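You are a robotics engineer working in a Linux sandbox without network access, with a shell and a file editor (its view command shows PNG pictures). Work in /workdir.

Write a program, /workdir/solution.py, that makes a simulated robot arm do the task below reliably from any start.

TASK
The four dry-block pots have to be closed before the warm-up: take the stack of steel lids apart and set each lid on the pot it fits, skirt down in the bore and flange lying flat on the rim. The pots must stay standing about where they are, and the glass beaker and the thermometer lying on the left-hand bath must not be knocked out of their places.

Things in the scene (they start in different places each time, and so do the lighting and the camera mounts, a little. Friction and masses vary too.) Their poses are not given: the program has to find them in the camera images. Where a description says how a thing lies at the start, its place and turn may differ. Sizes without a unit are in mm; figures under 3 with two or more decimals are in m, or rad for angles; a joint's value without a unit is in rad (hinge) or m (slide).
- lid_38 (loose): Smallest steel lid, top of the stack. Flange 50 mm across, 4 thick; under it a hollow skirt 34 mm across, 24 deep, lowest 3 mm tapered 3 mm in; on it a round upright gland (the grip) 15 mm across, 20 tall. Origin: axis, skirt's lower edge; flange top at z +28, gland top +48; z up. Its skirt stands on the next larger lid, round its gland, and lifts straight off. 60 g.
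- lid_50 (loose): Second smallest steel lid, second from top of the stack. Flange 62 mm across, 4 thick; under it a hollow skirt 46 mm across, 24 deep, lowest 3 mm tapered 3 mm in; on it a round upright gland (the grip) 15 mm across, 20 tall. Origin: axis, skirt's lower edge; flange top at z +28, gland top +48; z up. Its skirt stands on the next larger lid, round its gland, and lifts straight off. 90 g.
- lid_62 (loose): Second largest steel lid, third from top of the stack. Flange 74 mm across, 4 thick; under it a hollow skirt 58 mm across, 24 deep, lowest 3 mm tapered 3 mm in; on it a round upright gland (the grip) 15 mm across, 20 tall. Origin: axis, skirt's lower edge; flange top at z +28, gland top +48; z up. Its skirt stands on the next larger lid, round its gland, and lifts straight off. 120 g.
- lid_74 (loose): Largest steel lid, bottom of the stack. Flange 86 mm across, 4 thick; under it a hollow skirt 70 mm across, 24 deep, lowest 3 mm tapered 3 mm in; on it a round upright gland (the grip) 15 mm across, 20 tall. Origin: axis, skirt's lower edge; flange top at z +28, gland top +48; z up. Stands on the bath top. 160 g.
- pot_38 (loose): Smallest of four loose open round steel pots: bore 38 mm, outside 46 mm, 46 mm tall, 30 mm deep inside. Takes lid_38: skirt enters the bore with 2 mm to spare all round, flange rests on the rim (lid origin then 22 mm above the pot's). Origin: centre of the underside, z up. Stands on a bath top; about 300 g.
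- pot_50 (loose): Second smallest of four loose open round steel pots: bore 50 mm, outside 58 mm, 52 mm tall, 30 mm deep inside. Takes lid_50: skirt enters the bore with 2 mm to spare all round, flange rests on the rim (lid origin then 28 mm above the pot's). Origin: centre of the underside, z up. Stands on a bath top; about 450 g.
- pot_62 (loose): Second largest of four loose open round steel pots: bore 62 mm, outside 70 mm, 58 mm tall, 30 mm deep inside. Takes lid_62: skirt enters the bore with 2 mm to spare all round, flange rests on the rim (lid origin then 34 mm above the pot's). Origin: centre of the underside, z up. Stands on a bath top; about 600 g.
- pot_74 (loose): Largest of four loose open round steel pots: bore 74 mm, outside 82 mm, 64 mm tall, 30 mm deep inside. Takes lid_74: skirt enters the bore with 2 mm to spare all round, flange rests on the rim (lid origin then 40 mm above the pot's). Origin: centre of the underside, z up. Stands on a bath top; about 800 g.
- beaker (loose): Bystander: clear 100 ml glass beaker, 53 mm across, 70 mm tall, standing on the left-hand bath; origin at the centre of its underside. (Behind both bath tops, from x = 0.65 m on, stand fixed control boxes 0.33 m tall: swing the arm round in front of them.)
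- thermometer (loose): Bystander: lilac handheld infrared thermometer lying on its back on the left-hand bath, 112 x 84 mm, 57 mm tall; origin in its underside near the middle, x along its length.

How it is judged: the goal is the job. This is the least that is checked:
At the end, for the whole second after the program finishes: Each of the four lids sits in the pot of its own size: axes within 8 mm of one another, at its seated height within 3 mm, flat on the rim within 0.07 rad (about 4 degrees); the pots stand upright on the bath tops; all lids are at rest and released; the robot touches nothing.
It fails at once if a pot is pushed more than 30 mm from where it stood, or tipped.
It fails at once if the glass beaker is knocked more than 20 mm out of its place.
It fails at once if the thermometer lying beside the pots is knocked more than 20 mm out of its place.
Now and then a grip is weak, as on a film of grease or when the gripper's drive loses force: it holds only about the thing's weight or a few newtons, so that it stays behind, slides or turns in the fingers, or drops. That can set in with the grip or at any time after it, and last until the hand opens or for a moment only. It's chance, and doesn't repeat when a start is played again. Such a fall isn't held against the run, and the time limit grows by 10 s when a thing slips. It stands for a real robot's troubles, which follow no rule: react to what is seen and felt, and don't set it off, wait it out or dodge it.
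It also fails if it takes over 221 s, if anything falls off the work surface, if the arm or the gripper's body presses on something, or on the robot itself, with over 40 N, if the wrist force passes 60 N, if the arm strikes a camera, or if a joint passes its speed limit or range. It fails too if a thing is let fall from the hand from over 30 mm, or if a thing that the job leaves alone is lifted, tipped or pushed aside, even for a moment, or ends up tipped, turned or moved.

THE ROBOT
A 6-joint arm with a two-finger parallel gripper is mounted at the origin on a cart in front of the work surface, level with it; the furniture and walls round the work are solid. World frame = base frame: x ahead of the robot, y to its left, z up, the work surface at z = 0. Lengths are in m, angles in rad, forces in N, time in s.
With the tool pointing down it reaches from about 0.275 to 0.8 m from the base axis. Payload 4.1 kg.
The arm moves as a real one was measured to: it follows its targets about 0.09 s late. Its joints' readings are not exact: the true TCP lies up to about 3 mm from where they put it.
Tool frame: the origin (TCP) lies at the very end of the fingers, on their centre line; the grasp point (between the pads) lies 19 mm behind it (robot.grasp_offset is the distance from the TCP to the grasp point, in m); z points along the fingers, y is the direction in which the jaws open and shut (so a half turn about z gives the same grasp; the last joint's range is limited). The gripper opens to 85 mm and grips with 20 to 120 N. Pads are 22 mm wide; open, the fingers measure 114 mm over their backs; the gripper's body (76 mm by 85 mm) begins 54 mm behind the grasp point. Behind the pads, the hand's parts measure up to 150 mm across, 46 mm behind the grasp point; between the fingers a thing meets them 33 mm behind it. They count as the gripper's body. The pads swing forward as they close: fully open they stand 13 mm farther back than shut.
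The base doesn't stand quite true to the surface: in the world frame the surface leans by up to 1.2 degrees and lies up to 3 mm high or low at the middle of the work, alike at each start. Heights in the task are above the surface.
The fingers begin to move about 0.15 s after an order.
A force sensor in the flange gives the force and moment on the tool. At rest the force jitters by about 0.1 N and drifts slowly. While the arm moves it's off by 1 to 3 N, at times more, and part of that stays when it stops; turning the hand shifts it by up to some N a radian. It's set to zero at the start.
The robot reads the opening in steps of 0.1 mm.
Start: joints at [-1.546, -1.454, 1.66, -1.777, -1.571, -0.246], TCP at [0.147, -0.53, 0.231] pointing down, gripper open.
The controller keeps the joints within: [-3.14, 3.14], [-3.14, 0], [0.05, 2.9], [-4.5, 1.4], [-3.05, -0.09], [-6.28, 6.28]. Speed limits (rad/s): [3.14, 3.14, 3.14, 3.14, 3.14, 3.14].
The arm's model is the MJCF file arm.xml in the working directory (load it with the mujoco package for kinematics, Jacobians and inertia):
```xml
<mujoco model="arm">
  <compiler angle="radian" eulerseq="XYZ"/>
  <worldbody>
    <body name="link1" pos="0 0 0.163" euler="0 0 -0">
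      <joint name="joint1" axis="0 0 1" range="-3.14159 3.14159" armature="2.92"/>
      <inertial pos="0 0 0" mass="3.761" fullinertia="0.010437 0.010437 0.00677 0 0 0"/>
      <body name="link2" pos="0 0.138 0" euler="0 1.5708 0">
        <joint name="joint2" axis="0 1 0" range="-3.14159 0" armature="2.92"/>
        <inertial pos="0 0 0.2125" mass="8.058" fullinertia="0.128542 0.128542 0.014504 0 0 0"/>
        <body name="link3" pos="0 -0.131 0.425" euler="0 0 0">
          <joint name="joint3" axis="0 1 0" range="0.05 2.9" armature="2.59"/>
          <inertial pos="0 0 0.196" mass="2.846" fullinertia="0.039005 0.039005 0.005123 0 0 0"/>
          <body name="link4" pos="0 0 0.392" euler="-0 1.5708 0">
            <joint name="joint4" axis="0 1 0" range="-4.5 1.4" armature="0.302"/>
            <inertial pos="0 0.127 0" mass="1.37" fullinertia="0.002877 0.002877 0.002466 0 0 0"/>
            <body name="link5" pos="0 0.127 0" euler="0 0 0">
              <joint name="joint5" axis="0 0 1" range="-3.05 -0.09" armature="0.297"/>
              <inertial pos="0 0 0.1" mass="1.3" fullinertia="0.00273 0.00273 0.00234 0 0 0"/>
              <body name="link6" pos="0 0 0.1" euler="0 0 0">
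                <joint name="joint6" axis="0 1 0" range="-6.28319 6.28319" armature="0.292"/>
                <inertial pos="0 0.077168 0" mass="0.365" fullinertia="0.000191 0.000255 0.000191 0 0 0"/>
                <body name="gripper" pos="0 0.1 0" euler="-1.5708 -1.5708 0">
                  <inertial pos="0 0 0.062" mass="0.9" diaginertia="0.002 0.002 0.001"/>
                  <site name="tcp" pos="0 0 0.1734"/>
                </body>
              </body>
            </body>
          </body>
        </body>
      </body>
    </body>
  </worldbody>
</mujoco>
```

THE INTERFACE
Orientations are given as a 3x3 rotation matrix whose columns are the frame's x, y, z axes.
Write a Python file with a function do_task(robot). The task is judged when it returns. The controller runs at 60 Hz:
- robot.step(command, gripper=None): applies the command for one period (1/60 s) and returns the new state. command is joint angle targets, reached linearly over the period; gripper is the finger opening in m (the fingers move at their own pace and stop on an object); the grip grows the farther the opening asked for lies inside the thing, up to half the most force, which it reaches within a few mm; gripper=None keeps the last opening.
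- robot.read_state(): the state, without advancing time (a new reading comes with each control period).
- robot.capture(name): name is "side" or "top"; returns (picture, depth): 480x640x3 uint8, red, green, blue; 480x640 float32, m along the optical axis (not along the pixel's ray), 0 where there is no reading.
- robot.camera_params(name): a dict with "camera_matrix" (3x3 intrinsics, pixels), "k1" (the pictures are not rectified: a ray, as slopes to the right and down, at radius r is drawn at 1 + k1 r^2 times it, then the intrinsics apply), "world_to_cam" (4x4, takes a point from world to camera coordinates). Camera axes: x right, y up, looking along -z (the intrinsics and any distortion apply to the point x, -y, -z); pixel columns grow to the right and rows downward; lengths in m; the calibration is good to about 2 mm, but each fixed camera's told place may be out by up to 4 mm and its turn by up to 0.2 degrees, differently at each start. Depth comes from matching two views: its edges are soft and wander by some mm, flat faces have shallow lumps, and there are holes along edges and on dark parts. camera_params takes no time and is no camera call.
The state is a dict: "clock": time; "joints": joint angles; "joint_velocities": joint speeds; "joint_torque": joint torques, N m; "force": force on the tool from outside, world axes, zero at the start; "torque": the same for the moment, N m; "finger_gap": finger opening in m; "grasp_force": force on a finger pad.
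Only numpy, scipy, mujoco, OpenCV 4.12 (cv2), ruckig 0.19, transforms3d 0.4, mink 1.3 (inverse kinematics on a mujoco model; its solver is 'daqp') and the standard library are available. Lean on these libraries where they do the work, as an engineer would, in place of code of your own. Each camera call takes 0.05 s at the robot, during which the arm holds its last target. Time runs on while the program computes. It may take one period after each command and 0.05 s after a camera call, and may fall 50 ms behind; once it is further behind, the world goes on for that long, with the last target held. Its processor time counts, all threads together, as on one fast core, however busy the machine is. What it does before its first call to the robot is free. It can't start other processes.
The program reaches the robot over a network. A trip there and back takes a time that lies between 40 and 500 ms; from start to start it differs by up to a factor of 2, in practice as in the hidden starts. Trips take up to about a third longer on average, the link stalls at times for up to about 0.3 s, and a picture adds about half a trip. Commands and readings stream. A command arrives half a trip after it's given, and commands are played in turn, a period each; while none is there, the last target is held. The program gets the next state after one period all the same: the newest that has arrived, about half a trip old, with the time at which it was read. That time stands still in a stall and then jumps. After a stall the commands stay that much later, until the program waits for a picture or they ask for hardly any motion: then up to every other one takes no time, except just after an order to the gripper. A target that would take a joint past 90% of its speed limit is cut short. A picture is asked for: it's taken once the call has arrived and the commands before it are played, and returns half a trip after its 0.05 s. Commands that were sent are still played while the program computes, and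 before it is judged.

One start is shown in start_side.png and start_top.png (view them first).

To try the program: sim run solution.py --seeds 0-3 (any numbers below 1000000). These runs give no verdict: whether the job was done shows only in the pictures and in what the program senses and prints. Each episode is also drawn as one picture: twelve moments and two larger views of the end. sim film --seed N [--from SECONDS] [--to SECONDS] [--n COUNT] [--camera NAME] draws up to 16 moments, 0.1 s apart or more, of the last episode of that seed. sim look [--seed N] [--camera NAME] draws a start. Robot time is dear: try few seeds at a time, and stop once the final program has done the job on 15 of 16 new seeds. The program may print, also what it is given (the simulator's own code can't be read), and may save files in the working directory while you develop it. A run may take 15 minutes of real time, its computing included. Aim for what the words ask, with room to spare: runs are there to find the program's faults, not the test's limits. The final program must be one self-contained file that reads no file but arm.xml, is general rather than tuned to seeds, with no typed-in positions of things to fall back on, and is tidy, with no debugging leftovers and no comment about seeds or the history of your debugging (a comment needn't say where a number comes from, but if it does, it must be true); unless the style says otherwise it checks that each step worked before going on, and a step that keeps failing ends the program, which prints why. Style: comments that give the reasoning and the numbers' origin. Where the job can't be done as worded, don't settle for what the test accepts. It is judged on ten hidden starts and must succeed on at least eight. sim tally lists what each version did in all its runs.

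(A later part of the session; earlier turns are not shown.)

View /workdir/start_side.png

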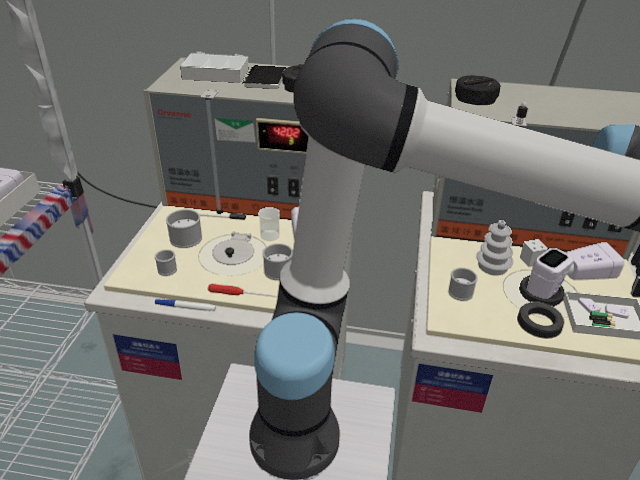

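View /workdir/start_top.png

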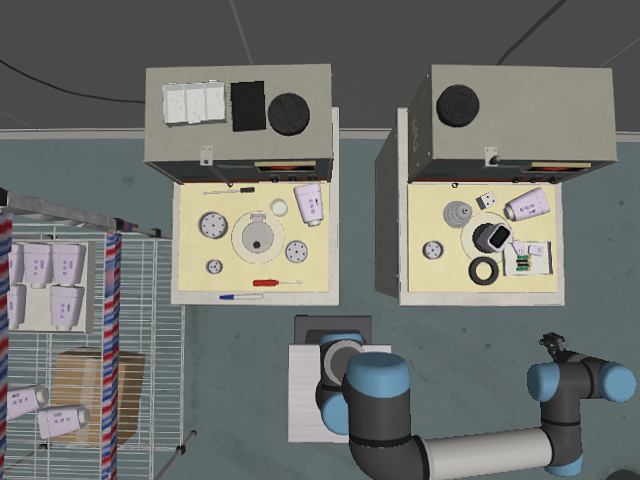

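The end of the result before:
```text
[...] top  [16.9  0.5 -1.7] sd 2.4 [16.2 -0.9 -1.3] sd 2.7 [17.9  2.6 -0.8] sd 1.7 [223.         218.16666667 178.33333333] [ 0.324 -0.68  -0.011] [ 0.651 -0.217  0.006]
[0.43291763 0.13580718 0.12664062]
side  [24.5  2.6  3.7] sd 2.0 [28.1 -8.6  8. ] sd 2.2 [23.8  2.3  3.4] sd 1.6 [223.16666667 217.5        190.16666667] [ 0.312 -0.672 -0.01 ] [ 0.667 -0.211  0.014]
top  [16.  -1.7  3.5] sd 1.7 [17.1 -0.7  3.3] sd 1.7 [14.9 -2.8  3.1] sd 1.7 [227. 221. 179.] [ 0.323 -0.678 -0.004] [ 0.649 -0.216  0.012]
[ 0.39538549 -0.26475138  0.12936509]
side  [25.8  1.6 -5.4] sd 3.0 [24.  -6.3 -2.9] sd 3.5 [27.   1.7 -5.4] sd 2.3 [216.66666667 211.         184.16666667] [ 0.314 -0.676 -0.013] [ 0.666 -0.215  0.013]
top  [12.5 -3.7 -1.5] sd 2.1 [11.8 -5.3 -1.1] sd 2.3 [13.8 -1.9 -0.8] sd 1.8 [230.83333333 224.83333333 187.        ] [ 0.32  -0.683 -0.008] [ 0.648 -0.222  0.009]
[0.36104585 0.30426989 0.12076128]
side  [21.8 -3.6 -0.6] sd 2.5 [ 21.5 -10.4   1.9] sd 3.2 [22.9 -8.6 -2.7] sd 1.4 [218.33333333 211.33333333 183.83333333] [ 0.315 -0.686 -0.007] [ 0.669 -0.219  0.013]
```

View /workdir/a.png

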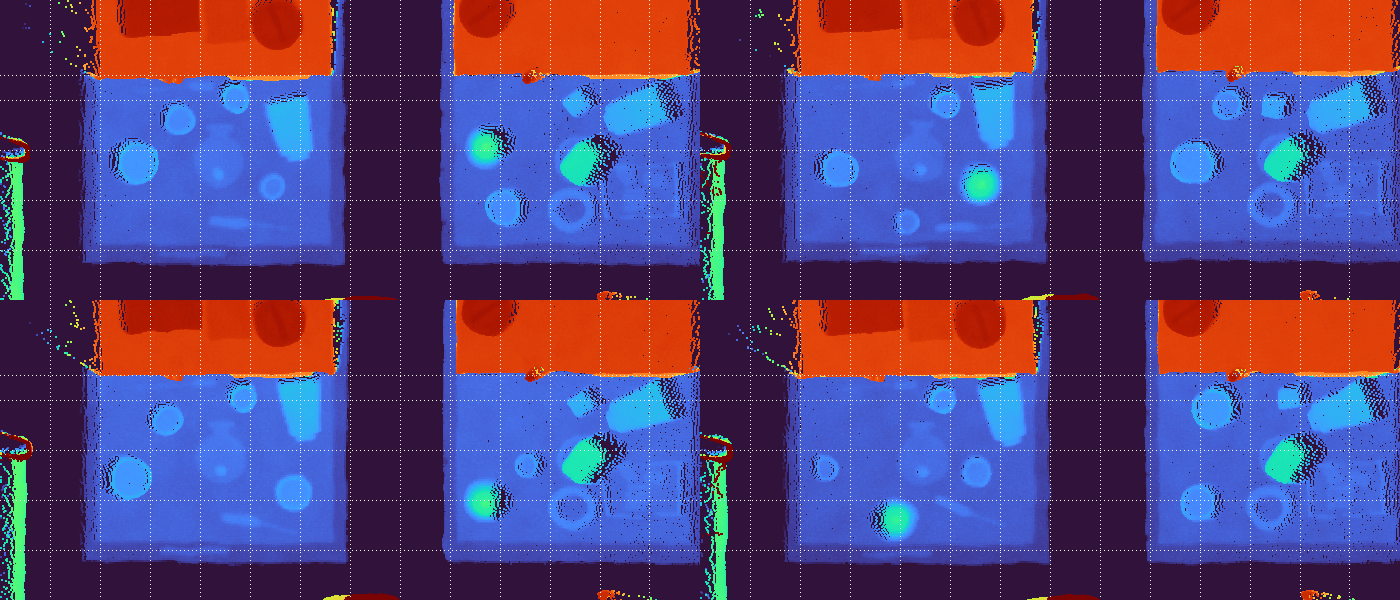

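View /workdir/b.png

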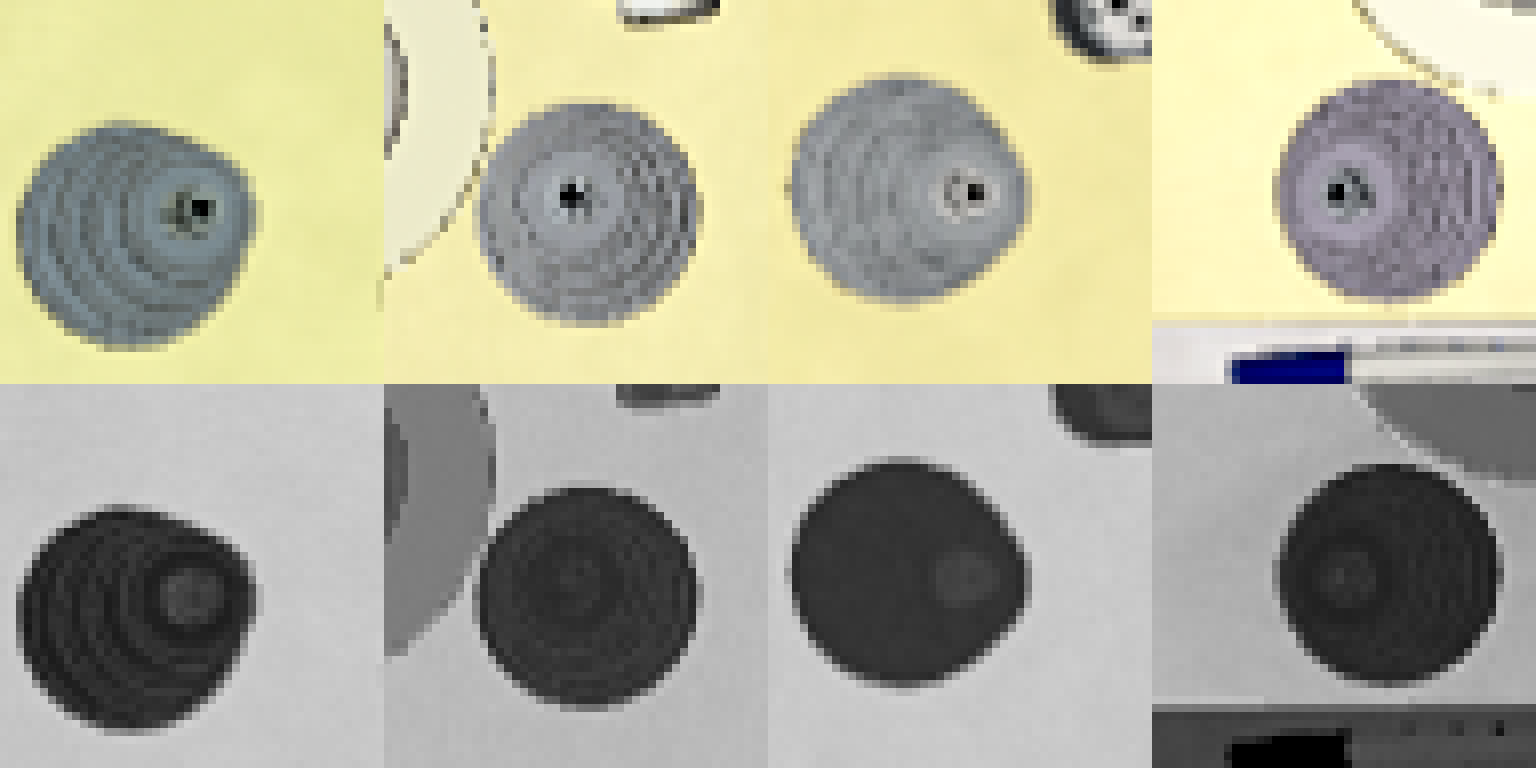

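```bash
cd /workdir; cat > per.py <<'E'
import cv2
import numpy as np
from scipy import ndimage, optimize

SIZES = (38, 50, 62, 74)
POT_HEIGHT = {38: 0.046, 50: 0.052, 62: 0.058, 74: 0.064}
POT_DEPTH = 0.030
SKIRT = 0.024
FLANGE_TOP = 0.028
GLAND_TOP = 0.048
GLAND = 0.015
UP = np.array([0.0, 0.0, 1.0])
CELL = 0.002
MAP_X = (0.24, 0.70)
MAP_Y = (-0.72, 0.58)
BOX_X = 0.65


def pot_radius(size):
    return size / 2000 + 0.004


def flange_radius(size):
    return size / 2000 + 0.006


class Failure(Exception):
    pass


class Camera:
    def __init__(self, params):
        self.K, self.k1 = params["camera_matrix"], params["k1"]
        self.R, self.t = params["world_to_cam"][:3, :3], params["world_to_cam"][:3, 3]
        self.centre = -self.R.T @ self.t
        self.pixel_rays = self.rays(np.dstack(np.meshgrid(np.arange(640.0), np.arange(480.0))))

    def rays(self, pixels):
        drawn = (pixels - self.K[:2, 2]) / np.diag(self.K)[:2]
        slope = drawn
        for _ in range(6):
            slope = drawn / (1 + self.k1 * np.sum(slope**2, -1, keepdims=True))
        return np.stack([slope[..., 0], -slope[..., 1], -np.ones(slope.shape[:-1])], -1) @ self.R

    def project(self, points):
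        p = points @ self.R.T + self.t
        slope = np.stack([p[..., 0], -p[..., 1]], -1) / -p[..., 2:]
        slope = slope * (1 + self.k1 * np.sum(slope**2, -1, keepdims=True))
        return slope * np.diag(self.K)[:2] + self.K[:2, 2]


def sample(image, pixels):
    return ndimage.map_coordinates(image, [pixels[..., 1], pixels[..., 0]], order=1, mode="nearest")


class View:
    def __init__(self, camera, frames, plane=None):
        self.camera = camera
        rgb = np.mean([f[0] for f in frames], 0, dtype=np.float32)
        self.grey = rgb.mean(2)
        self.yellow = (rgb[..., 0] + rgb[..., 1]) / 2 - rgb[..., 2]
        depths = np.array([f[1] for f in frames])
        count = (depths > 0).sum(0)
        self.valid = count > 0
        self.depth = depths.sum(0) / np.maximum(count, 1)
        self.points = camera.centre + camera.pixel_rays * self.depth[..., None]
        self.plane = self.fit_plane() if plane is None else plane
        self.normal = np.array([-self.plane[0], -self.plane[1], 1.0])
        self.normal /= np.linalg.norm(self.normal)
        self.height = self.points[..., 2] - self.points[..., :2] @ self.plane[:2] - self.plane[2]
        self.map = self.height_map()

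    def fit_plane(self):
        x, y, z = np.moveaxis(self.points, 2, 0)
        near = self.valid & (abs(z) < 0.025) & (x > MAP_X[0]) & (x < BOX_X)
        bath = near & (self.yellow > 0.6 * np.percentile(self.yellow[near], 75))
        p = self.points[ndimage.binary_erosion(bath, iterations=2)]
        return np.linalg.lstsq(np.c_[p[:, :2], np.ones(len(p))], p[:, 2], rcond=None)[0]

    def above(self, xy, height):
        return np.array([xy[0], xy[1], self.plane @ [xy[0], xy[1], 1]]) + height * self.normal

    def height_map(self):
        shape = (round((MAP_X[1] - MAP_X[0]) / CELL), round((MAP_Y[1] - MAP_Y[0]) / CELL))
        h = self.height[self.valid]
        foot = self.points[self.valid, :2] - h[:, None] * self.normal[:2]
        ij = np.round((foot - [MAP_X[0], MAP_Y[0]]) / CELL).astype(int)
        inside = np.all((ij >= 0) & (ij < shape), 1)
        grid = np.full(shape, -1.0, np.float32)
        np.maximum.at(grid, tuple(ij[inside].T), h[inside])
        return np.where(grid > -1, grid, cv2.dilate(grid, np.ones((3, 3))))

    def candidates(self, profile, reach, count):
        """Places where the height map best matches a round thing's height profile."""
        n = int(reach / CELL)
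        r = CELL * np.hypot(*np.mgrid[-n:n + 1, -n:n + 1])
        inside = (r <= reach).astype(np.float32)
        model = cv2.GaussianBlur(profile(r).astype(np.float32), (0, 0), 0.003 / CELL, borderType=cv2.BORDER_REPLICATE)
        seen = (self.map > -1).astype(np.float32)
        h = np.clip(self.map, 0, model.max() + 0.03)
        sq = cv2.filter2D(h * h, -1, inside) - 2 * cv2.filter2D(h, -1, model * inside) + cv2.filter2D(seen, -1, model**2 * inside)
        cover = cv2.filter2D(seen, -1, inside)
        rms = np.where(cover > 0.6 * inside.sum(), np.sqrt(np.maximum(sq, 0) / np.maximum(cover, 1)), 1.0)
        ij = np.argwhere(rms == ndimage.minimum_filter(rms, 11))
        ij = ij[np.argsort(rms[tuple(ij.T)])[:count]]
        return [(np.array([MAP_X[0], MAP_Y[0]]) + CELL * k, rms[tuple(k)]) for k in ij]

    def outline(self, xy, radius, heights):
        """Fit an upright cylinder's outline to the yellow-to-grey edge."""
        angle = np.linspace(0, 2 * np.pi, 72, endpoint=False)
        out = np.c_[np.cos(angle), np.sin(angle)]
        out = np.c_[out, out @ self.plane[:2]]
        facing = out[:, :2] @ (self.camera.centre[:2] - xy) > 0
        rim = np.where(facing, heights[0], heights[1])[:, None] * self.normal
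        def steps(c):
            base = self.above(c, 0) + rim
            inner, outer = (sample(self.yellow, self.camera.project(base + (radius + d) * out)) for d in (-0.002, 0.002))
            return outer - inner
        cost = lambda c: -np.sqrt(np.maximum(steps(c), 0) + 4).mean()
        grid = xy + 0.002 * np.mgrid[-3:4, -3:4].reshape(2, -1).T
        c = min(grid, key=cost)
        c = optimize.minimize(cost, c, method="Nelder-Mead", options=dict(initial_simplex=c + 0.001 * np.array([[0, 0], [1, 0], [0, 1]]), xatol=5e-5, fatol=1)).x
        return c, np.percentile(steps(c), 30)

    def pots(self, size):
        R, h = pot_radius(size), POT_HEIGHT[size]
        prof = lambda r: np.select([r < R - 0.005, r < R + 0.001], [h - POT_DEPTH, h], 0)
        return [(rms, xy, *self.outline(xy, R, (0, h))) for xy, rms in self.candidates(prof, R + 0.010, 4)]

    def stack(self):
        def prof(r):
            h = sum(FLANGE_TOP * (r < flange_radius(s)) for s in SIZES)
            return h + (GLAND_TOP - FLANGE_TOP) * (r < GLAND / 2)
        return self.candidates(prof, 0.052, 3)

    def gland(self, xy, top):
        spot = cv2.GaussianBlur(self.grey, (0, 0), 0.6) - cv2.GaussianBlur(self.grey, (0, 0), 1.2)
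        d = 0.00025 * np.mgrid[-40:41, -40:41].reshape(2, -1).T
        px = self.camera.project(self.above(xy, top) + np.c_[d, d @ self.plane[:2]])
        lo = px.min(0).astype(int) - 4
        v = ndimage.map_coordinates(spot[lo[1]:lo[1] + 20, lo[0]:lo[0] + 20], (px - lo).T[::-1], order=3)
        return xy + d[v.argmin()], v.min()
E
cat > t1.py <<'E'
from per import *
import pickle,glob,time
np.set_printoptions(precision=1,suppress=True)
for f in sorted(glob.glob('data/g*.pkl')):
    o=pickle.load(open(f,'rb'));t=time.process_time()
    v=View(Camera(o['top_p']),o['top'][:3]);print(f,time.process_time()-t)
    for s in SIZES:
        print(s,' | '.join('%.1f %s %s %.0f'%(a*1e3,b*1e3,(c-b)*1e3,d) for a,b,c,d in v.pots(s)))
    st=v.stack();print([(a*1e3,round(b*1e3,1)) for a,b in st])
    g,c=v.gland(st[0][0],.132);print(g*1e3,c,v.outline(st[0][0],.043,(.024,.028))[0]*1e3,time.process_time()-t)
E
python t1.py
```

```text
data/g0_922.pkl 0.3362939039999999
38 5.3 [428. 156.] [-0.8 -1.3] 35 | 11.2 [460. 278.] [0.2 1. ] -0 | 11.3 [456. 254.] [-0.2 -6. ] 0 | 11.7 [ 404. -570.] [-8.5  2.6] -0
50 8.1 [564. 344.] [-0.6 -3.9] 29 | 13.2 [604. 232.] [1.9 2. ] 0 | 13.8 [426. 156.] [3.9 7. ] -0 | 14.5 [468. 276.] [6.  1.4] -0
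62 10.8 [ 386. -308.] [0.5 1.1] 25 | 11.5 [566. 344.] [5.2 0.4] -0 | 17.5 [476. 272.] [ 4.5 -1.6] -0 | 17.7 [600. 236.] [7.2 5. ] -1
74 10.2 [476. 428.] [ 0.3 -3. ] 28 | 11.2 [ 386. -312.] [-2.9 -3.1] -0 | 20.6 [572. 344.] [6.4 1.6] -0 | 20.7 [522. 112.] [-1.5 -4.5] -0
[(array([ 508., -274.]), np.float32(9.2)), (array([ 474., -462.]), np.float32(34.0)), (array([570., 124.]), np.float32(34.3))]
[ 507.5 -271.2] -43.96409 [ 508.  -270.5] 1.267249335
data/g1_923.pkl 0.31428745000000013
38 6.4 [358. 286.] [1.4 0.6] 27 | 11.4 [ 408. -576.] [-8.  -3.2] -0 | 11.4 [470. 272.] [-6.6  0.9] 0 | 11.6 [468. 248.] [-5.5 -1.3] -0
50 8.9 [ 592. -356.] [-1.3  3.8] 23 | 10.3 [596. 210.] [-0.7  3.8] 0 | 13.7 [356. 290.] [7.5 3.8] -0 | 15.4 [478. 272.] [4.2 2.2] 0
62 10.5 [464. 422.] [-0.5 -2.5] 23 | 11.5 [ 594. -358.] [4.6 0.3] -0 | 15.4 [598. 214.] [-0.8  6.6] -0 | 17.0 [ 474. -274.] [ 0.4 -3.9] 6
74 12.3 [464. 426.] [ 5.6 -0.1] -0 | 12.6 [ 476. -286.] [-0.2  2.6] 24 | 20.4 [ 588. -364.] [ 1.1 -4.3] -0 | 20.5 [550. 108.] [-2.2  6. ] -0
[(array([434., 140.]), np.float32(6.1)), (array([ 478., -468.]), np.float32(31.5)), (array([600., 114.]), np.float32(34.2))]
[435.2 139.8] -60.27303 [433.4 139.2] 1.2572994020000001
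data/g2_918.pkl 0.2551889120000004
38 8.4 [ 472. -354.] [-0.1  0.6] 21 | 11.5 [ 408. -576.] [-0.1 -1.5] -0 | 11.6 [474. 254.] [2.1 6.5] -0 | 11.6 [470. 272.] [-3.8  2.6] -0
50 8.2 [562. 368.] [-1.1 -2.7] 27 | 10.6 [608. 216.] [-1.   2.8] 0 | 12.0 [ 472. -358.] [ 5.4 -3.5] 0 | 15.2 [478. 246.] [-5.4 -4.9] 0
62 5.1 [416. 114.] [ 0.8 -1.7] 36 | 11.4 [564. 370.] [ 5.4 -0.4] -0 | 17.2 [604. 222.] [1.4 4. ] 0 | 17.6 [438. 456.] [  4.5 -11. ] 0
74 9.6 [446. 442.] [-0.7 -2.8] 23 | 15.4 [416. 114.] [6.6 4.2] -0 | 20.6 [570. 374.] [ 6.2 -3.9] -1 | 20.6 [556. 374.] [2.6 6.1] -0
[(array([ 400., -270.]), np.float32(8.6)), (array([ 476., -466.]), np.float32(35.1)), (array([ 594., -606.]), np.float32(35.8))]
[ 397.8 -267.2] -53.996346 [ 400.8 -268.1] 1.1751620770000004
data/g3_925.pkl 0.22671601099999972
38 7.2 [466. 450.] [-1.6 -5.2] 21 | 11.3 [468. 264.] [-7.2  3.9] 1 | 11.4 [470. 252.] [1.2 6.1] 0 | 11.7 [ 408. -580.] [5.5 6. ] -1
50 5.5 [458. 148.] [-1.7  0.3] 22 | 11.5 [604. 218.] [ 3.2 -1.8] 0 | 12.3 [466. 452.] [ 5.  -0.3] 0 | 15.2 [476. 262.] [-0.1  6.7] 0
62 8.9 [ 396. -298.] [0.5 1.5] 22 | 15.2 [460. 146.] [4.1 6.4] -0 | 16.7 [600. 224.] [3.8 3.1] 0 | 18.1 [ 596. -342.] [-9.2 10.1] 2
74 11.9 [ 584. -326.] [0.6 1.2] 25 | 12.5 [ 394. -300.] [ 7.3 -4.4] -0 | 21.0 [554.  86.] [1.4 4.7] 0 | 21.1 [ 386. -440.] [-0.5  6.9] 4
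[(array([362., 312.]), np.float32(8.2)), (array([ 594., -612.]), np.float32(35.0)), (array([ 478., -472.]), np.float32(35.1))]
[363.2 306. ] -53.904495 [363.4 306.4] 1.116052517
```

```bash
cd /workdir; cat > armx.py <<'E'
import mink, mujoco, ruckig
import numpy as np
DT = 1 / 60

class Arm:
    def __init__(self, robot):
        self.robot = robot
        self.model = mujoco.MjModel.from_xml_path("arm.xml")
        self.data = mujoco.MjData(self.model)
        self.ik = mink.Configuration(self.model)
        self.task = mink.FrameTask("tcp", "site", position_cost=1.0, orientation_cost=0.3)
        self.limits = [mink.ConfigurationLimit(self.model)]
        self.state = robot.read_state()
        self.ik.update(self.state["joints"])
        self.pos, R = self.measured()
        self.yaw = np.arctan2(R[1, 1], R[0, 1])
        self.axis = -R[:, 2]
        self.opening = 0.085
        self.log=[]; self.tag=''

    def measured(self):
        self.data.qpos[:] = self.state["joints"]
        mujoco.mj_kinematics(self.model, self.data)
        return self.data.site_xpos[0].copy(), self.data.site_xmat[0].reshape(3, 3).copy()

    def step(self):
        z = -self.axis / np.linalg.norm(self.axis)
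        x = np.cross([np.cos(self.yaw), np.sin(self.yaw), 0], z)
        x /= np.linalg.norm(x)
        R = mink.SO3.from_matrix(np.c_[x, np.cross(z, x), z])
        self.task.set_target(mink.SE3.from_rotation_and_translation(R, self.pos))
        for _ in range(2):
            self.ik.integrate_inplace(mink.solve_ik(self.ik, [self.task], DT, "daqp", 1e-8, limits=self.limits), DT)
        self.state = s = self.robot.step(self.ik.q, self.opening)
        self.log.append((self.tag,np.r_[s['clock'],self.pos,self.measured()[0],s['force'],s['torque'],s['finger_gap'],s['grasp_force'],self.opening]))

    def wait(self, t):
        for _ in range(round(t / DT)):
            self.step()

    def move(self, pos, yaw=None, axis=None, speed=0.3):
        start = np.r_[self.pos, self.yaw, self.axis]
        goal = np.r_[pos, self.yaw if yaw is None else yaw, self.axis if axis is None else axis]
        d = goal - start
        length = max(np.linalg.norm(d[:3]), abs(d[3]) * speed / 1.5, 1e-4)
        inp = ruckig.InputParameter(1)
        inp.target_position = [length]
        inp.max_velocity, inp.max_acceleration, inp.max_jerk = [speed], [1.0], [6.0]
        tr = ruckig.Trajectory(1)
        ruckig.Ruckig(1).calculate(inp, tr)
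        for k in range(1, int(tr.duration / DT) + 2):
            p = start + d * tr.at_time(min(k * DT, tr.duration))[0][0] / length
            self.pos, self.yaw, self.axis = p[:3], p[3], p[4:]
            self.step()
E
cat > exp1.py <<'E'
import sys; sys.path.insert(0,'/workdir')
from per import *
from armx import *
import pickle,os
np.set_printoptions(precision=1,suppress=True)
def do_task(robot):
    arm=Arm(robot); cam=Camera(robot.camera_params('top')); shots=[]
    def look(plane=None):
        fr=[robot.capture('top') for _ in range(2)]; shots.append((fr,robot.capture('side')))
        return View(cam,fr,plane)
    def touch(dist,v=0.004,th=4):
        arm.wait(.6); f0=arm.state['force'].copy(); z0=arm.pos[2]
        while z0-arm.pos[2]<dist:
            arm.pos=arm.pos-v*DT*arm.axis; arm.step()
            if arm.state['force'][2]-f0[2]>th:
                p=arm.measured()[0]; arm.wait(1.0); return p
    try:
        v=look(); n=v.normal
        pot=max(v.pots(38),key=lambda c:c[3])[2]
        g,_=v.gland(v.stack()[0][0],.132)
        print('yaw',arm.yaw,'plane',v.plane*1e3)
        park=np.array([.31,-.06,.2]); arm.opening=.042
        arm.move([.31,-.3,.23]); arm.move(park,np.pi/2*np.sign(arm.yaw),n); y0=arm.yaw
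        arm.move(v.above(g,.18)); arm.move(v.above(g,.123),speed=.1)
        arm.tag='flange'; p=touch(.022); print('touch',(p-v.above(g,.112))*1e3); dz=p[2]-v.above(g,.112)[2]
        arm.tag='centre';arm.move(v.above(g,.112+dz+.005))
        for y in (y0,y0-np.pi/2*np.sign(y0)):
            arm.move(arm.pos,y);arm.wait(.3); arm.opening=.008; arm.wait(1.2); print(arm.state['finger_gap']*1e3,arm.state['grasp_force']); arm.opening=.042; arm.wait(1.)
        print('track',(arm.measured()[0]-arm.pos)*1e4)
        arm.tag='';arm.move(v.above(g,.18));arm.move(park);arm.wait(.3)
        v2=look(v.plane); g2,_=v2.gland(g,.132); off=g-g2; print('offset',off*1e3)
        arm.move(v.above(g,.18));arm.move(v.above(g,.112+dz+.005),y0,speed=.1); arm.wait(.3);arm.tag='grip';arm.opening=.008; arm.wait(1.2)
        arm.tag='carry';arm.move(v.above(g,.19),speed=.15); arm.move(v.above(pot+off,.19)); 
        for k,e in enumerate(([.008,0],[0,.008],[.004,0],[0,-.004],[0,0])):
            arm.tag='';arm.move(v.above(pot+off+e,.046+.028+.005+dz+.006),speed=.1)
            arm.tag='ins%d'%k; p=touch(.04,.004 if k<4 else .008,5); print(e,(p-v.above(pot+off+e,.046+.004+.005+dz))*1e3)
            if k<4: arm.move(v.above(pot+off+e,.046+.028+.005+dz+.006),speed=.05); arm.wait(.5)
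        arm.tag='rel';arm.opening=.042; arm.wait(1);arm.move(arm.pos+.13*n);arm.move(park);arm.wait(.3)
        v3=look(v.plane); print((v3.gland(pot,.07)[0]-pot)*1e3,(v3.outline(pot,.025,(.046,.05))[0]-pot)*1e3)
    finally:
        pickle.dump((arm.log,shots,robot.camera_params('top'),robot.camera_params('side')),open('data/e1_%d.pkl'%os.getpid(),'wb'))
E
time sim run exp1.py --seeds 0-1; ls data pics
```

```text
seed 0: ran (66.32 s, 0.05 s of it while the program computed)
  peaks (forces smoothed over 0.04 s; joint_speed as a share of its limit): {'wrist_N': 27.7, 'joint_speed': 0.47}
  printed:
    yaw -2.8707646534812015 plane [14.6 -1.5 -3.3]
    touch [ 0.2 -0.2 -7.4]
    12.39 58.500269651412964
    14.867999999999999 1.1081153713166714
    track [ 0.1 -0.1  0.2]
    offset [-1.5 -3.2]
    [0.008, 0] [-0.3 -0.1 24.6]
    [0, 0.008] [-0.3 -0.1 24.5]
    [0.004, 0] [ 0.  -0.1  1. ]
    [0, -0.004] [-0.2 -0.  24.1]
    [0, 0] [ 0.  -0.1  1. ]
    [ 0.7 -0.5] [0.3 0.9]
seed 1: ran (61.93 s, 0.06 s of it while the program computed)
  peaks (forces smoothed over 0.04 s; joint_speed as a share of its limit): {'wrist_N': 43.46, 'joint_speed': 0.47}
  printed:
    yaw -2.8708006535607287 plane [12.6  1.1 -5.2]
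    touch [ 0.2 -0.2 -3.5]
    12.39 58.59469950199127
    12.39 58.53217899799347
    track [0.  0.2 0.1]
    offset [ 3.  -7.5]
    [0.008, 0] [-0.2  0.  22.7]
    [0, 0.008] [-0.1 -0.1 22.6]
    [0.004, 0] [-0.2  0.  22. ]
    [0, -0.004] [-0.1  0.  22.4]
    [0, 0] [ 0.1 -0.  -0.8]
    [ 1.2 -2.8] [ 0.6 -2.4]
seed 0 drawn, picture: /workdir/pics/film_6_0.png
seed 1 drawn, picture: /workdir/pics/film_6_1.png
2 run
data:
e1_1061.pkl
e1_1062.pkl
g0_922.pkl
g0_922_s.png
g0_922_t.png
g1_923.pkl
g1_923_s.png
g1_923_t.png
g2_918.pkl
g2_918_s.png
g2_918_t.png
g3_925.pkl
g3_925_s.png
g3_925_t.png

pics:
film_6_0.png
film_6_1.png

real	5m21.264s
user	0m0.073s
sys	0m0.032s
```

View /workdir/pics/film_6_1.png

```bash
cd /workdir; cat > pl.py <<'E'
import numpy as np,cv2
def plot(panels,fn,W=1600,H=150):
    ims=[]
    for name,t,Y in panels:
        Y=np.atleast_2d(np.asarray(Y).T).T; im=np.full((H,W,3),255,np.uint8);lo,hi=Y.min(),Y.max()+1e-9
        for s in range(int(t[0])+1,int(t[-1])+1):
            x=int((s-t[0])/(t[-1]-t[0])*(W-1));im[:,x]=225
            if s%5==0:cv2.putText(im,str(s),(x,H-3),0,.4,(0,0,0))
        if lo<0<hi: im[int((H-1)*(1+lo/(hi-lo)))]=200
        for k in range(Y.shape[1]):
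            p=np.c_[(t-t[0])/(t[-1]-t[0])*(W-1),(H-1)*(1-(Y[:,k]-lo)/(hi-lo))].astype(np.int32)
            cv2.polylines(im,[p],False,[(0,0,255),(0,160,0),(255,0,0)][k%3])
        cv2.putText(im,'%s [%.3f %.3f]'%(name,lo,hi),(5,14),0,.5,(0,0,0));im[-1]=0;ims.append(im)
    cv2.imwrite(fn,np.vstack(ims))
E
cat > t2.py <<'E'
import pickle,glob,numpy as np
from pl import plot
np.set_printoptions(precision=2,suppress=True,linewidth=200)
P=[]
for f in sorted(glob.glob('data/e1*')):
    log=pickle.load(open(f,'rb'))[0];tag=np.array([l[0] for l in log]);L=np.array([l[1] for l in log]);t=np.arange(len(L))/60
    P+=[('z',t,L[:,[3,6]]),('F',t,np.clip(L[:,7:10],-6,10)),('M',t,np.clip(L[:,10:13],-1,1)),('gap',t,np.c_[L[:,[13,15]],L[:,14]/1000])]
    for g in ['flange']+['ins%d'%k for k in range(5)]:
        S=L[tag==g];f0=S[30:40,7:13].mean(0);k=np.argmax(S[40:,9]-f0[2]>1)+40
        print(g,'Fz',S[k-4:k+50:3,9]-f0[2]);print('  dz meas',(S[k-4:k+50:3,6]-S[k,6])*1e3);print('  dz cmd',(S[k-4:k+50:3,3]-S[k,6])*1e3)
        w=S[k+40:k+60,7:13].mean(0)-f0;M=w[3:]-np.cross([-.0146*-.196,0,-.196],w[:3]);print('   F',w[:3],'M',w[3:],'p',np.array([-M[1],M[0]])/w[2]*1e3)
plot(P,'a.png')
E
python t2.py
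```

View /workdir/a.png

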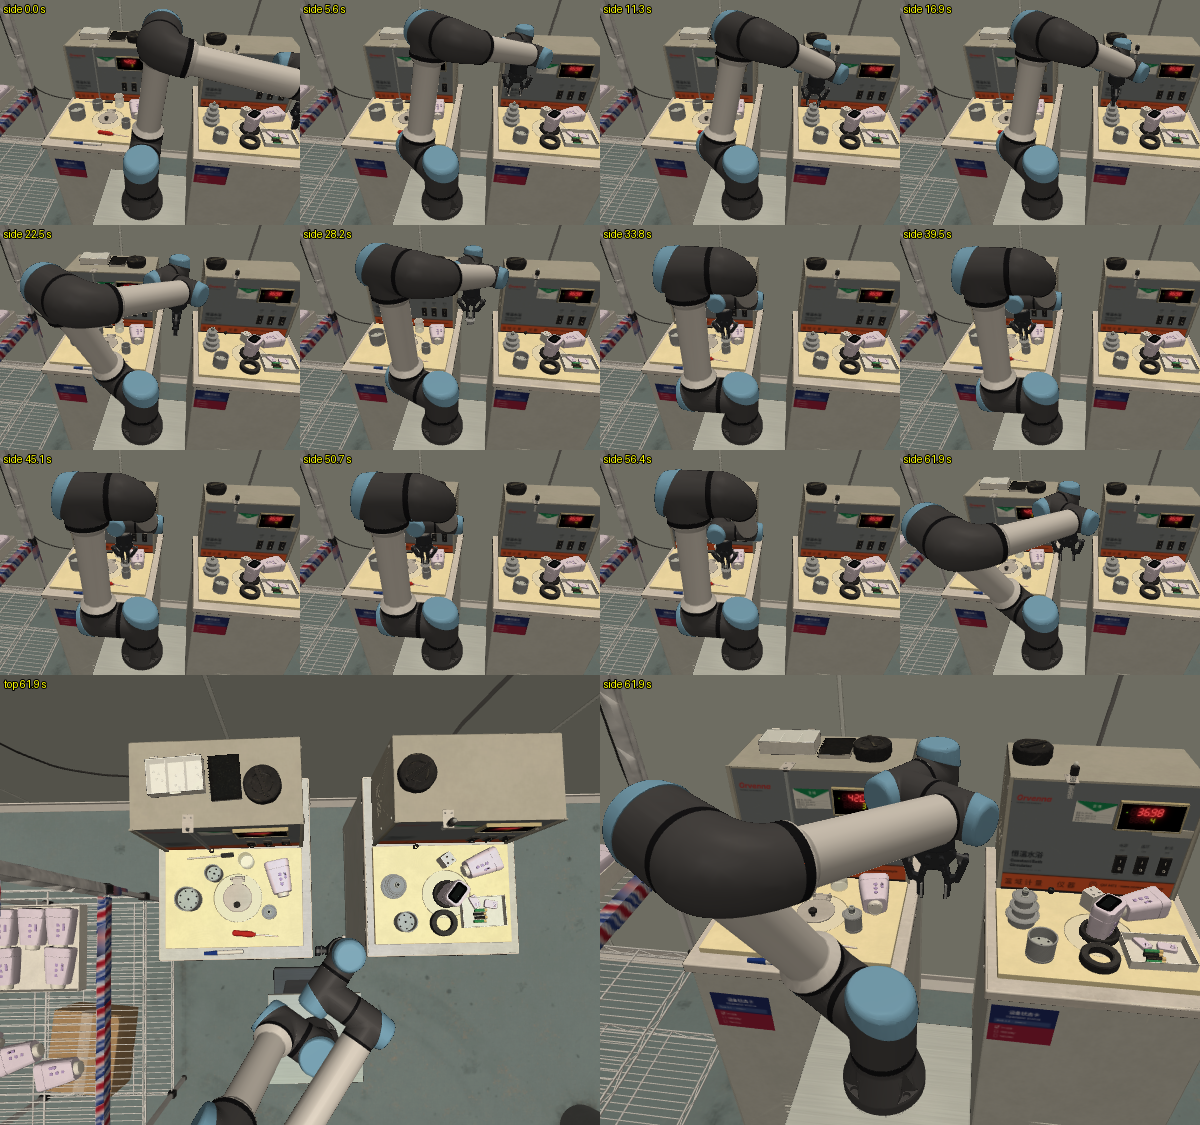

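```text
flange Fz [0.51 0.7  0.23 0.59 0.69 0.43 0.4  0.27 0.25 0.49 0.32 0.19 0.1  0.74 0.67 0.62 0.56 0.34]
  dz meas [ 0.31  0.08 -0.1  -0.34 -0.46 -0.64 -0.94 -1.12 -1.36 -1.45 -1.63 -1.92 -2.14 -2.35 -2.5  -2.74 -2.93 -3.08]
  dz cmd [-0.94 -1.14 -1.34 -1.54 -1.74 -1.94 -2.14 -2.34 -2.54 -2.74 -2.94 -3.14 -3.34 -3.54 -3.74 -3.94 -4.14 -4.34]
   F [-0.26 -0.54  0.53] M [-0.01  0.01  0.  ] p [ 77.24 174.88]
ins0 Fz [ 0.42  0.42  3.57  3.56  3.99  4.72  5.82  7.31  7.5   8.86 11.26 12.78 13.83 15.1  15.87 16.02 16.27 16.27]
  dz meas [ 0.57  0.57 -0.04 -0.07 -0.1  -0.11 -0.22 -0.3  -0.33 -0.43 -0.55 -0.64 -0.74 -0.79 -0.83 -0.87 -0.86 -0.86]
  dz cmd [-1.1  -1.3  -1.5  -1.7  -1.9  -2.1  -2.16 -2.16 -2.16 -2.16 -2.16 -2.16 -2.16 -2.16 -2.16 -2.16 -2.16 -2.16]
   F [-1.78  1.71 16.12] M [0.58 0.34 0.01] p [-2.11 15.35]
ins1 Fz [ 0.65  0.75  0.6   0.71  0.44  0.27  0.17  0.37 -0.01  0.2   0.18  0.28  0.71  1.19  2.89  4.18  5.41  7.3 ]
  dz meas [ 0.17  0.05 -0.28 -0.36 -0.49 -0.84 -1.08 -1.28 -1.44 -1.66 -1.88 -1.91 -2.24 -2.38 -2.54 -2.65 -2.73 -2.84]
  dz cmd [-1.  -1.2 -1.4 -1.6 -1.8 -2.  -2.2 -2.4 -2.6 -2.8 -3.  -3.2 -3.4 -3.6 -3.8 -4.  -4.2 -4.2]
   F [-1.64  1.07  8.15] M [0.3  0.32 0.02] p [-2.32 11.14]
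ins2 Fz [0.52 0.85 1.42 2.48 3.42 3.77 4.63 4.17 0.12 0.49 0.26 0.31 0.3  0.26 0.31 0.26 0.15 0.11]
  dz meas [ 0.24  0.05 -0.16 -0.32 -0.46 -0.54 -0.71 -0.78 -1.23 -1.65 -1.78 -2.04 -2.22 -2.4  -2.56 -2.73 -3.05 -3.25]
  dz cmd [-1.03 -1.23 -1.43 -1.63 -1.83 -2.03 -2.23 -2.43 -2.63 -2.83 -3.03 -3.23 -3.43 -3.63 -3.83 -4.03 -4.23 -4.43]
   F [-0.04  0.07  0.1 ] M [ 0.06  0.1  -0.  ] p [-940.41  462.89]
ins3 Fz [ 0.54  0.7   1.67  2.53  3.39  5.05  5.55  3.74  0.12  0.23 -0.14 -0.04  0.12  0.12  0.01 -0.04  0.42  0.22]
  dz meas [ 0.12  0.04 -0.11 -0.22 -0.38 -0.57 -0.71 -0.78 -1.36 -1.55 -1.8  -1.92 -2.17 -2.36 -2.42 -2.41 -2.43 -2.41]
  dz cmd [-1.43 -1.63 -1.83 -2.03 -2.23 -2.37 -2.37 -2.37 -2.37 -2.37 -2.37 -2.37 -2.37 -2.37 -2.37 -2.37 -2.37 -2.37]
   F [ 0.24 -0.    0.13] M [ 0.08 -0.09  0.  ] p [351.53 587.13]
ins4 Fz [0.58 0.55 0.7  0.7  0.57 0.47 0.45 0.5  0.75 0.58 0.11 0.19 0.42 0.53 0.47 0.16 0.68 0.55]
  dz meas [ 0.69  0.31 -0.25 -0.25 -0.66 -1.27 -1.66 -2.19 -2.52 -3.08 -3.25 -3.65 -4.12 -4.4  -4.99 -5.32 -5.88 -6.18]
  dz cmd [-1.93 -2.33 -2.73 -3.13 -3.53 -3.93 -4.33 -4.73 -5.13 -5.53 -5.93 -6.33 -6.73 -7.13 -7.53 -7.93 -8.33 -8.73]
   F [ 0.48 -0.51  0.45] M [-0.12 -0.06 -0.01] p [-75.02 -51.15]
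flange Fz [-0.12  0.85  1.44  2.24  3.05  3.97  4.49  4.88  6.56  7.25  8.14  8.62  8.59  8.62  8.65  8.45  8.71  8.58]
  dz meas [ 0.29  0.02 -0.1  -0.18 -0.33 -0.5  -0.59 -0.68 -0.88 -1.   -1.08 -1.18 -1.17 -1.15 -1.17 -1.17 -1.19 -1.17]
  dz cmd [-0.96 -1.16 -1.36 -1.56 -1.76 -1.96 -2.03 -2.03 -2.03 -2.03 -2.03 -2.03 -2.03 -2.03 -2.03 -2.03 -2.03 -2.03]
   F [ 0.21 -1.7   8.56] M [-0.64  0.16 -0.02] p [-26.15 -35.76]
ins0 Fz [ 0.54  0.95  2.22  3.63  4.99  6.4   8.    9.64 10.69 12.49 12.99 12.62 12.86 12.77 12.83 12.7  12.78 12.73]
  dz meas [ 0.28  0.06 -0.07 -0.15 -0.27 -0.39 -0.51 -0.63 -0.72 -0.86 -0.91 -0.91 -0.91 -0.92 -0.93 -0.93 -0.91 -0.91]
  dz cmd [-0.79 -0.99 -1.19 -1.39 -1.59 -1.65 -1.65 -1.65 -1.65 -1.65 -1.65 -1.65 -1.65 -1.65 -1.65 -1.65 -1.65 -1.65]
   F [-2.65 -0.92 12.74] M [-0.11  0.36 -0.02] p [9.86 5.79]
ins1 Fz [ 0.09  0.08  1.28  3.14  4.36  6.06  7.73  9.31 10.57 12.14 13.14 13.74 13.64 13.6  13.49 13.79 13.59 13.68]
  dz meas [ 0.31  0.15  0.   -0.19 -0.32 -0.47 -0.62 -0.68 -0.75 -0.89 -0.96 -0.97 -1.   -1.01 -0.99 -1.01 -1.01 -1.  ]
  dz cmd [-0.81 -1.01 -1.21 -1.41 -1.61 -1.74 -1.74 -1.74 -1.74 -1.74 -1.74 -1.74 -1.74 -1.74 -1.74 -1.74 -1.74 -1.74]
   F [-1.36 -0.97 13.51] M [-0.21  0.55  0.02] p [-23.88  -1.45]
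ins2 Fz [-0.02  0.87  1.96  2.7   4.    5.02  5.19  4.73  0.6   0.18  0.22  0.31  0.24 -0.2  -0.   -0.06 -0.1  -0.02]
  dz meas [ 0.23  0.06 -0.12 -0.26 -0.43 -0.57 -0.7  -0.86 -1.11 -1.56 -1.72 -2.03 -2.06 -2.21 -2.21 -2.22 -2.23 -2.22]
  dz cmd [-1.15 -1.35 -1.55 -1.75 -1.95 -2.15 -2.15 -2.15 -2.15 -2.15 -2.15 -2.15 -2.15 -2.15 -2.15 -2.15 -2.15 -2.15]
   F [-0.26  0.18 -0.05] M [0.14 0.17 0.  ] p [ 2582.84 -2203.36]
ins3 Fz [0.43 0.51 1.56 1.94 3.43 5.03 6.33 6.48 6.85 6.31 2.83 0.72 0.57 0.67 0.4  0.59 0.57 0.7 ]
  dz meas [ 0.16  0.04 -0.12 -0.23 -0.43 -0.6  -0.74 -0.79 -0.98 -1.14 -1.42 -1.6  -1.89 -1.98 -1.99 -2.   -1.99 -2.  ]
  dz cmd [-0.94 -1.14 -1.34 -1.54 -1.74 -1.94 -2.01 -2.01 -2.01 -2.01 -2.01 -2.01 -2.01 -2.01 -2.01 -2.01 -2.01 -2.01]
   F [0.47 0.76 0.63] M [ 0.19 -0.09  0.  ] p [-8.47 57.95]
ins4 Fz [-0.36  0.01  8.1  13.91 22.24 28.26 34.42 41.04 41.88 42.57 42.6  42.19 42.5  42.09 42.15 42.22 42.5  42.29]
  dz meas [ 0.7   0.28 -0.05 -0.13 -0.24 -0.33 -0.41 -0.53 -0.51 -0.51 -0.54 -0.52 -0.52 -0.49 -0.51 -0.52 -0.52 -0.51]
  dz cmd [-2.11 -2.51 -2.64 -2.64 -2.64 -2.64 -2.64 -2.64 -2.64 -2.64 -2.64 -2.64 -2.64 -2.64 -2.64 -2.64 -2.64 -2.64]
   F [-10.47   0.07  42.28] M [-0.17  2.57 -0.  ] p [-15.06  -4.35]
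```

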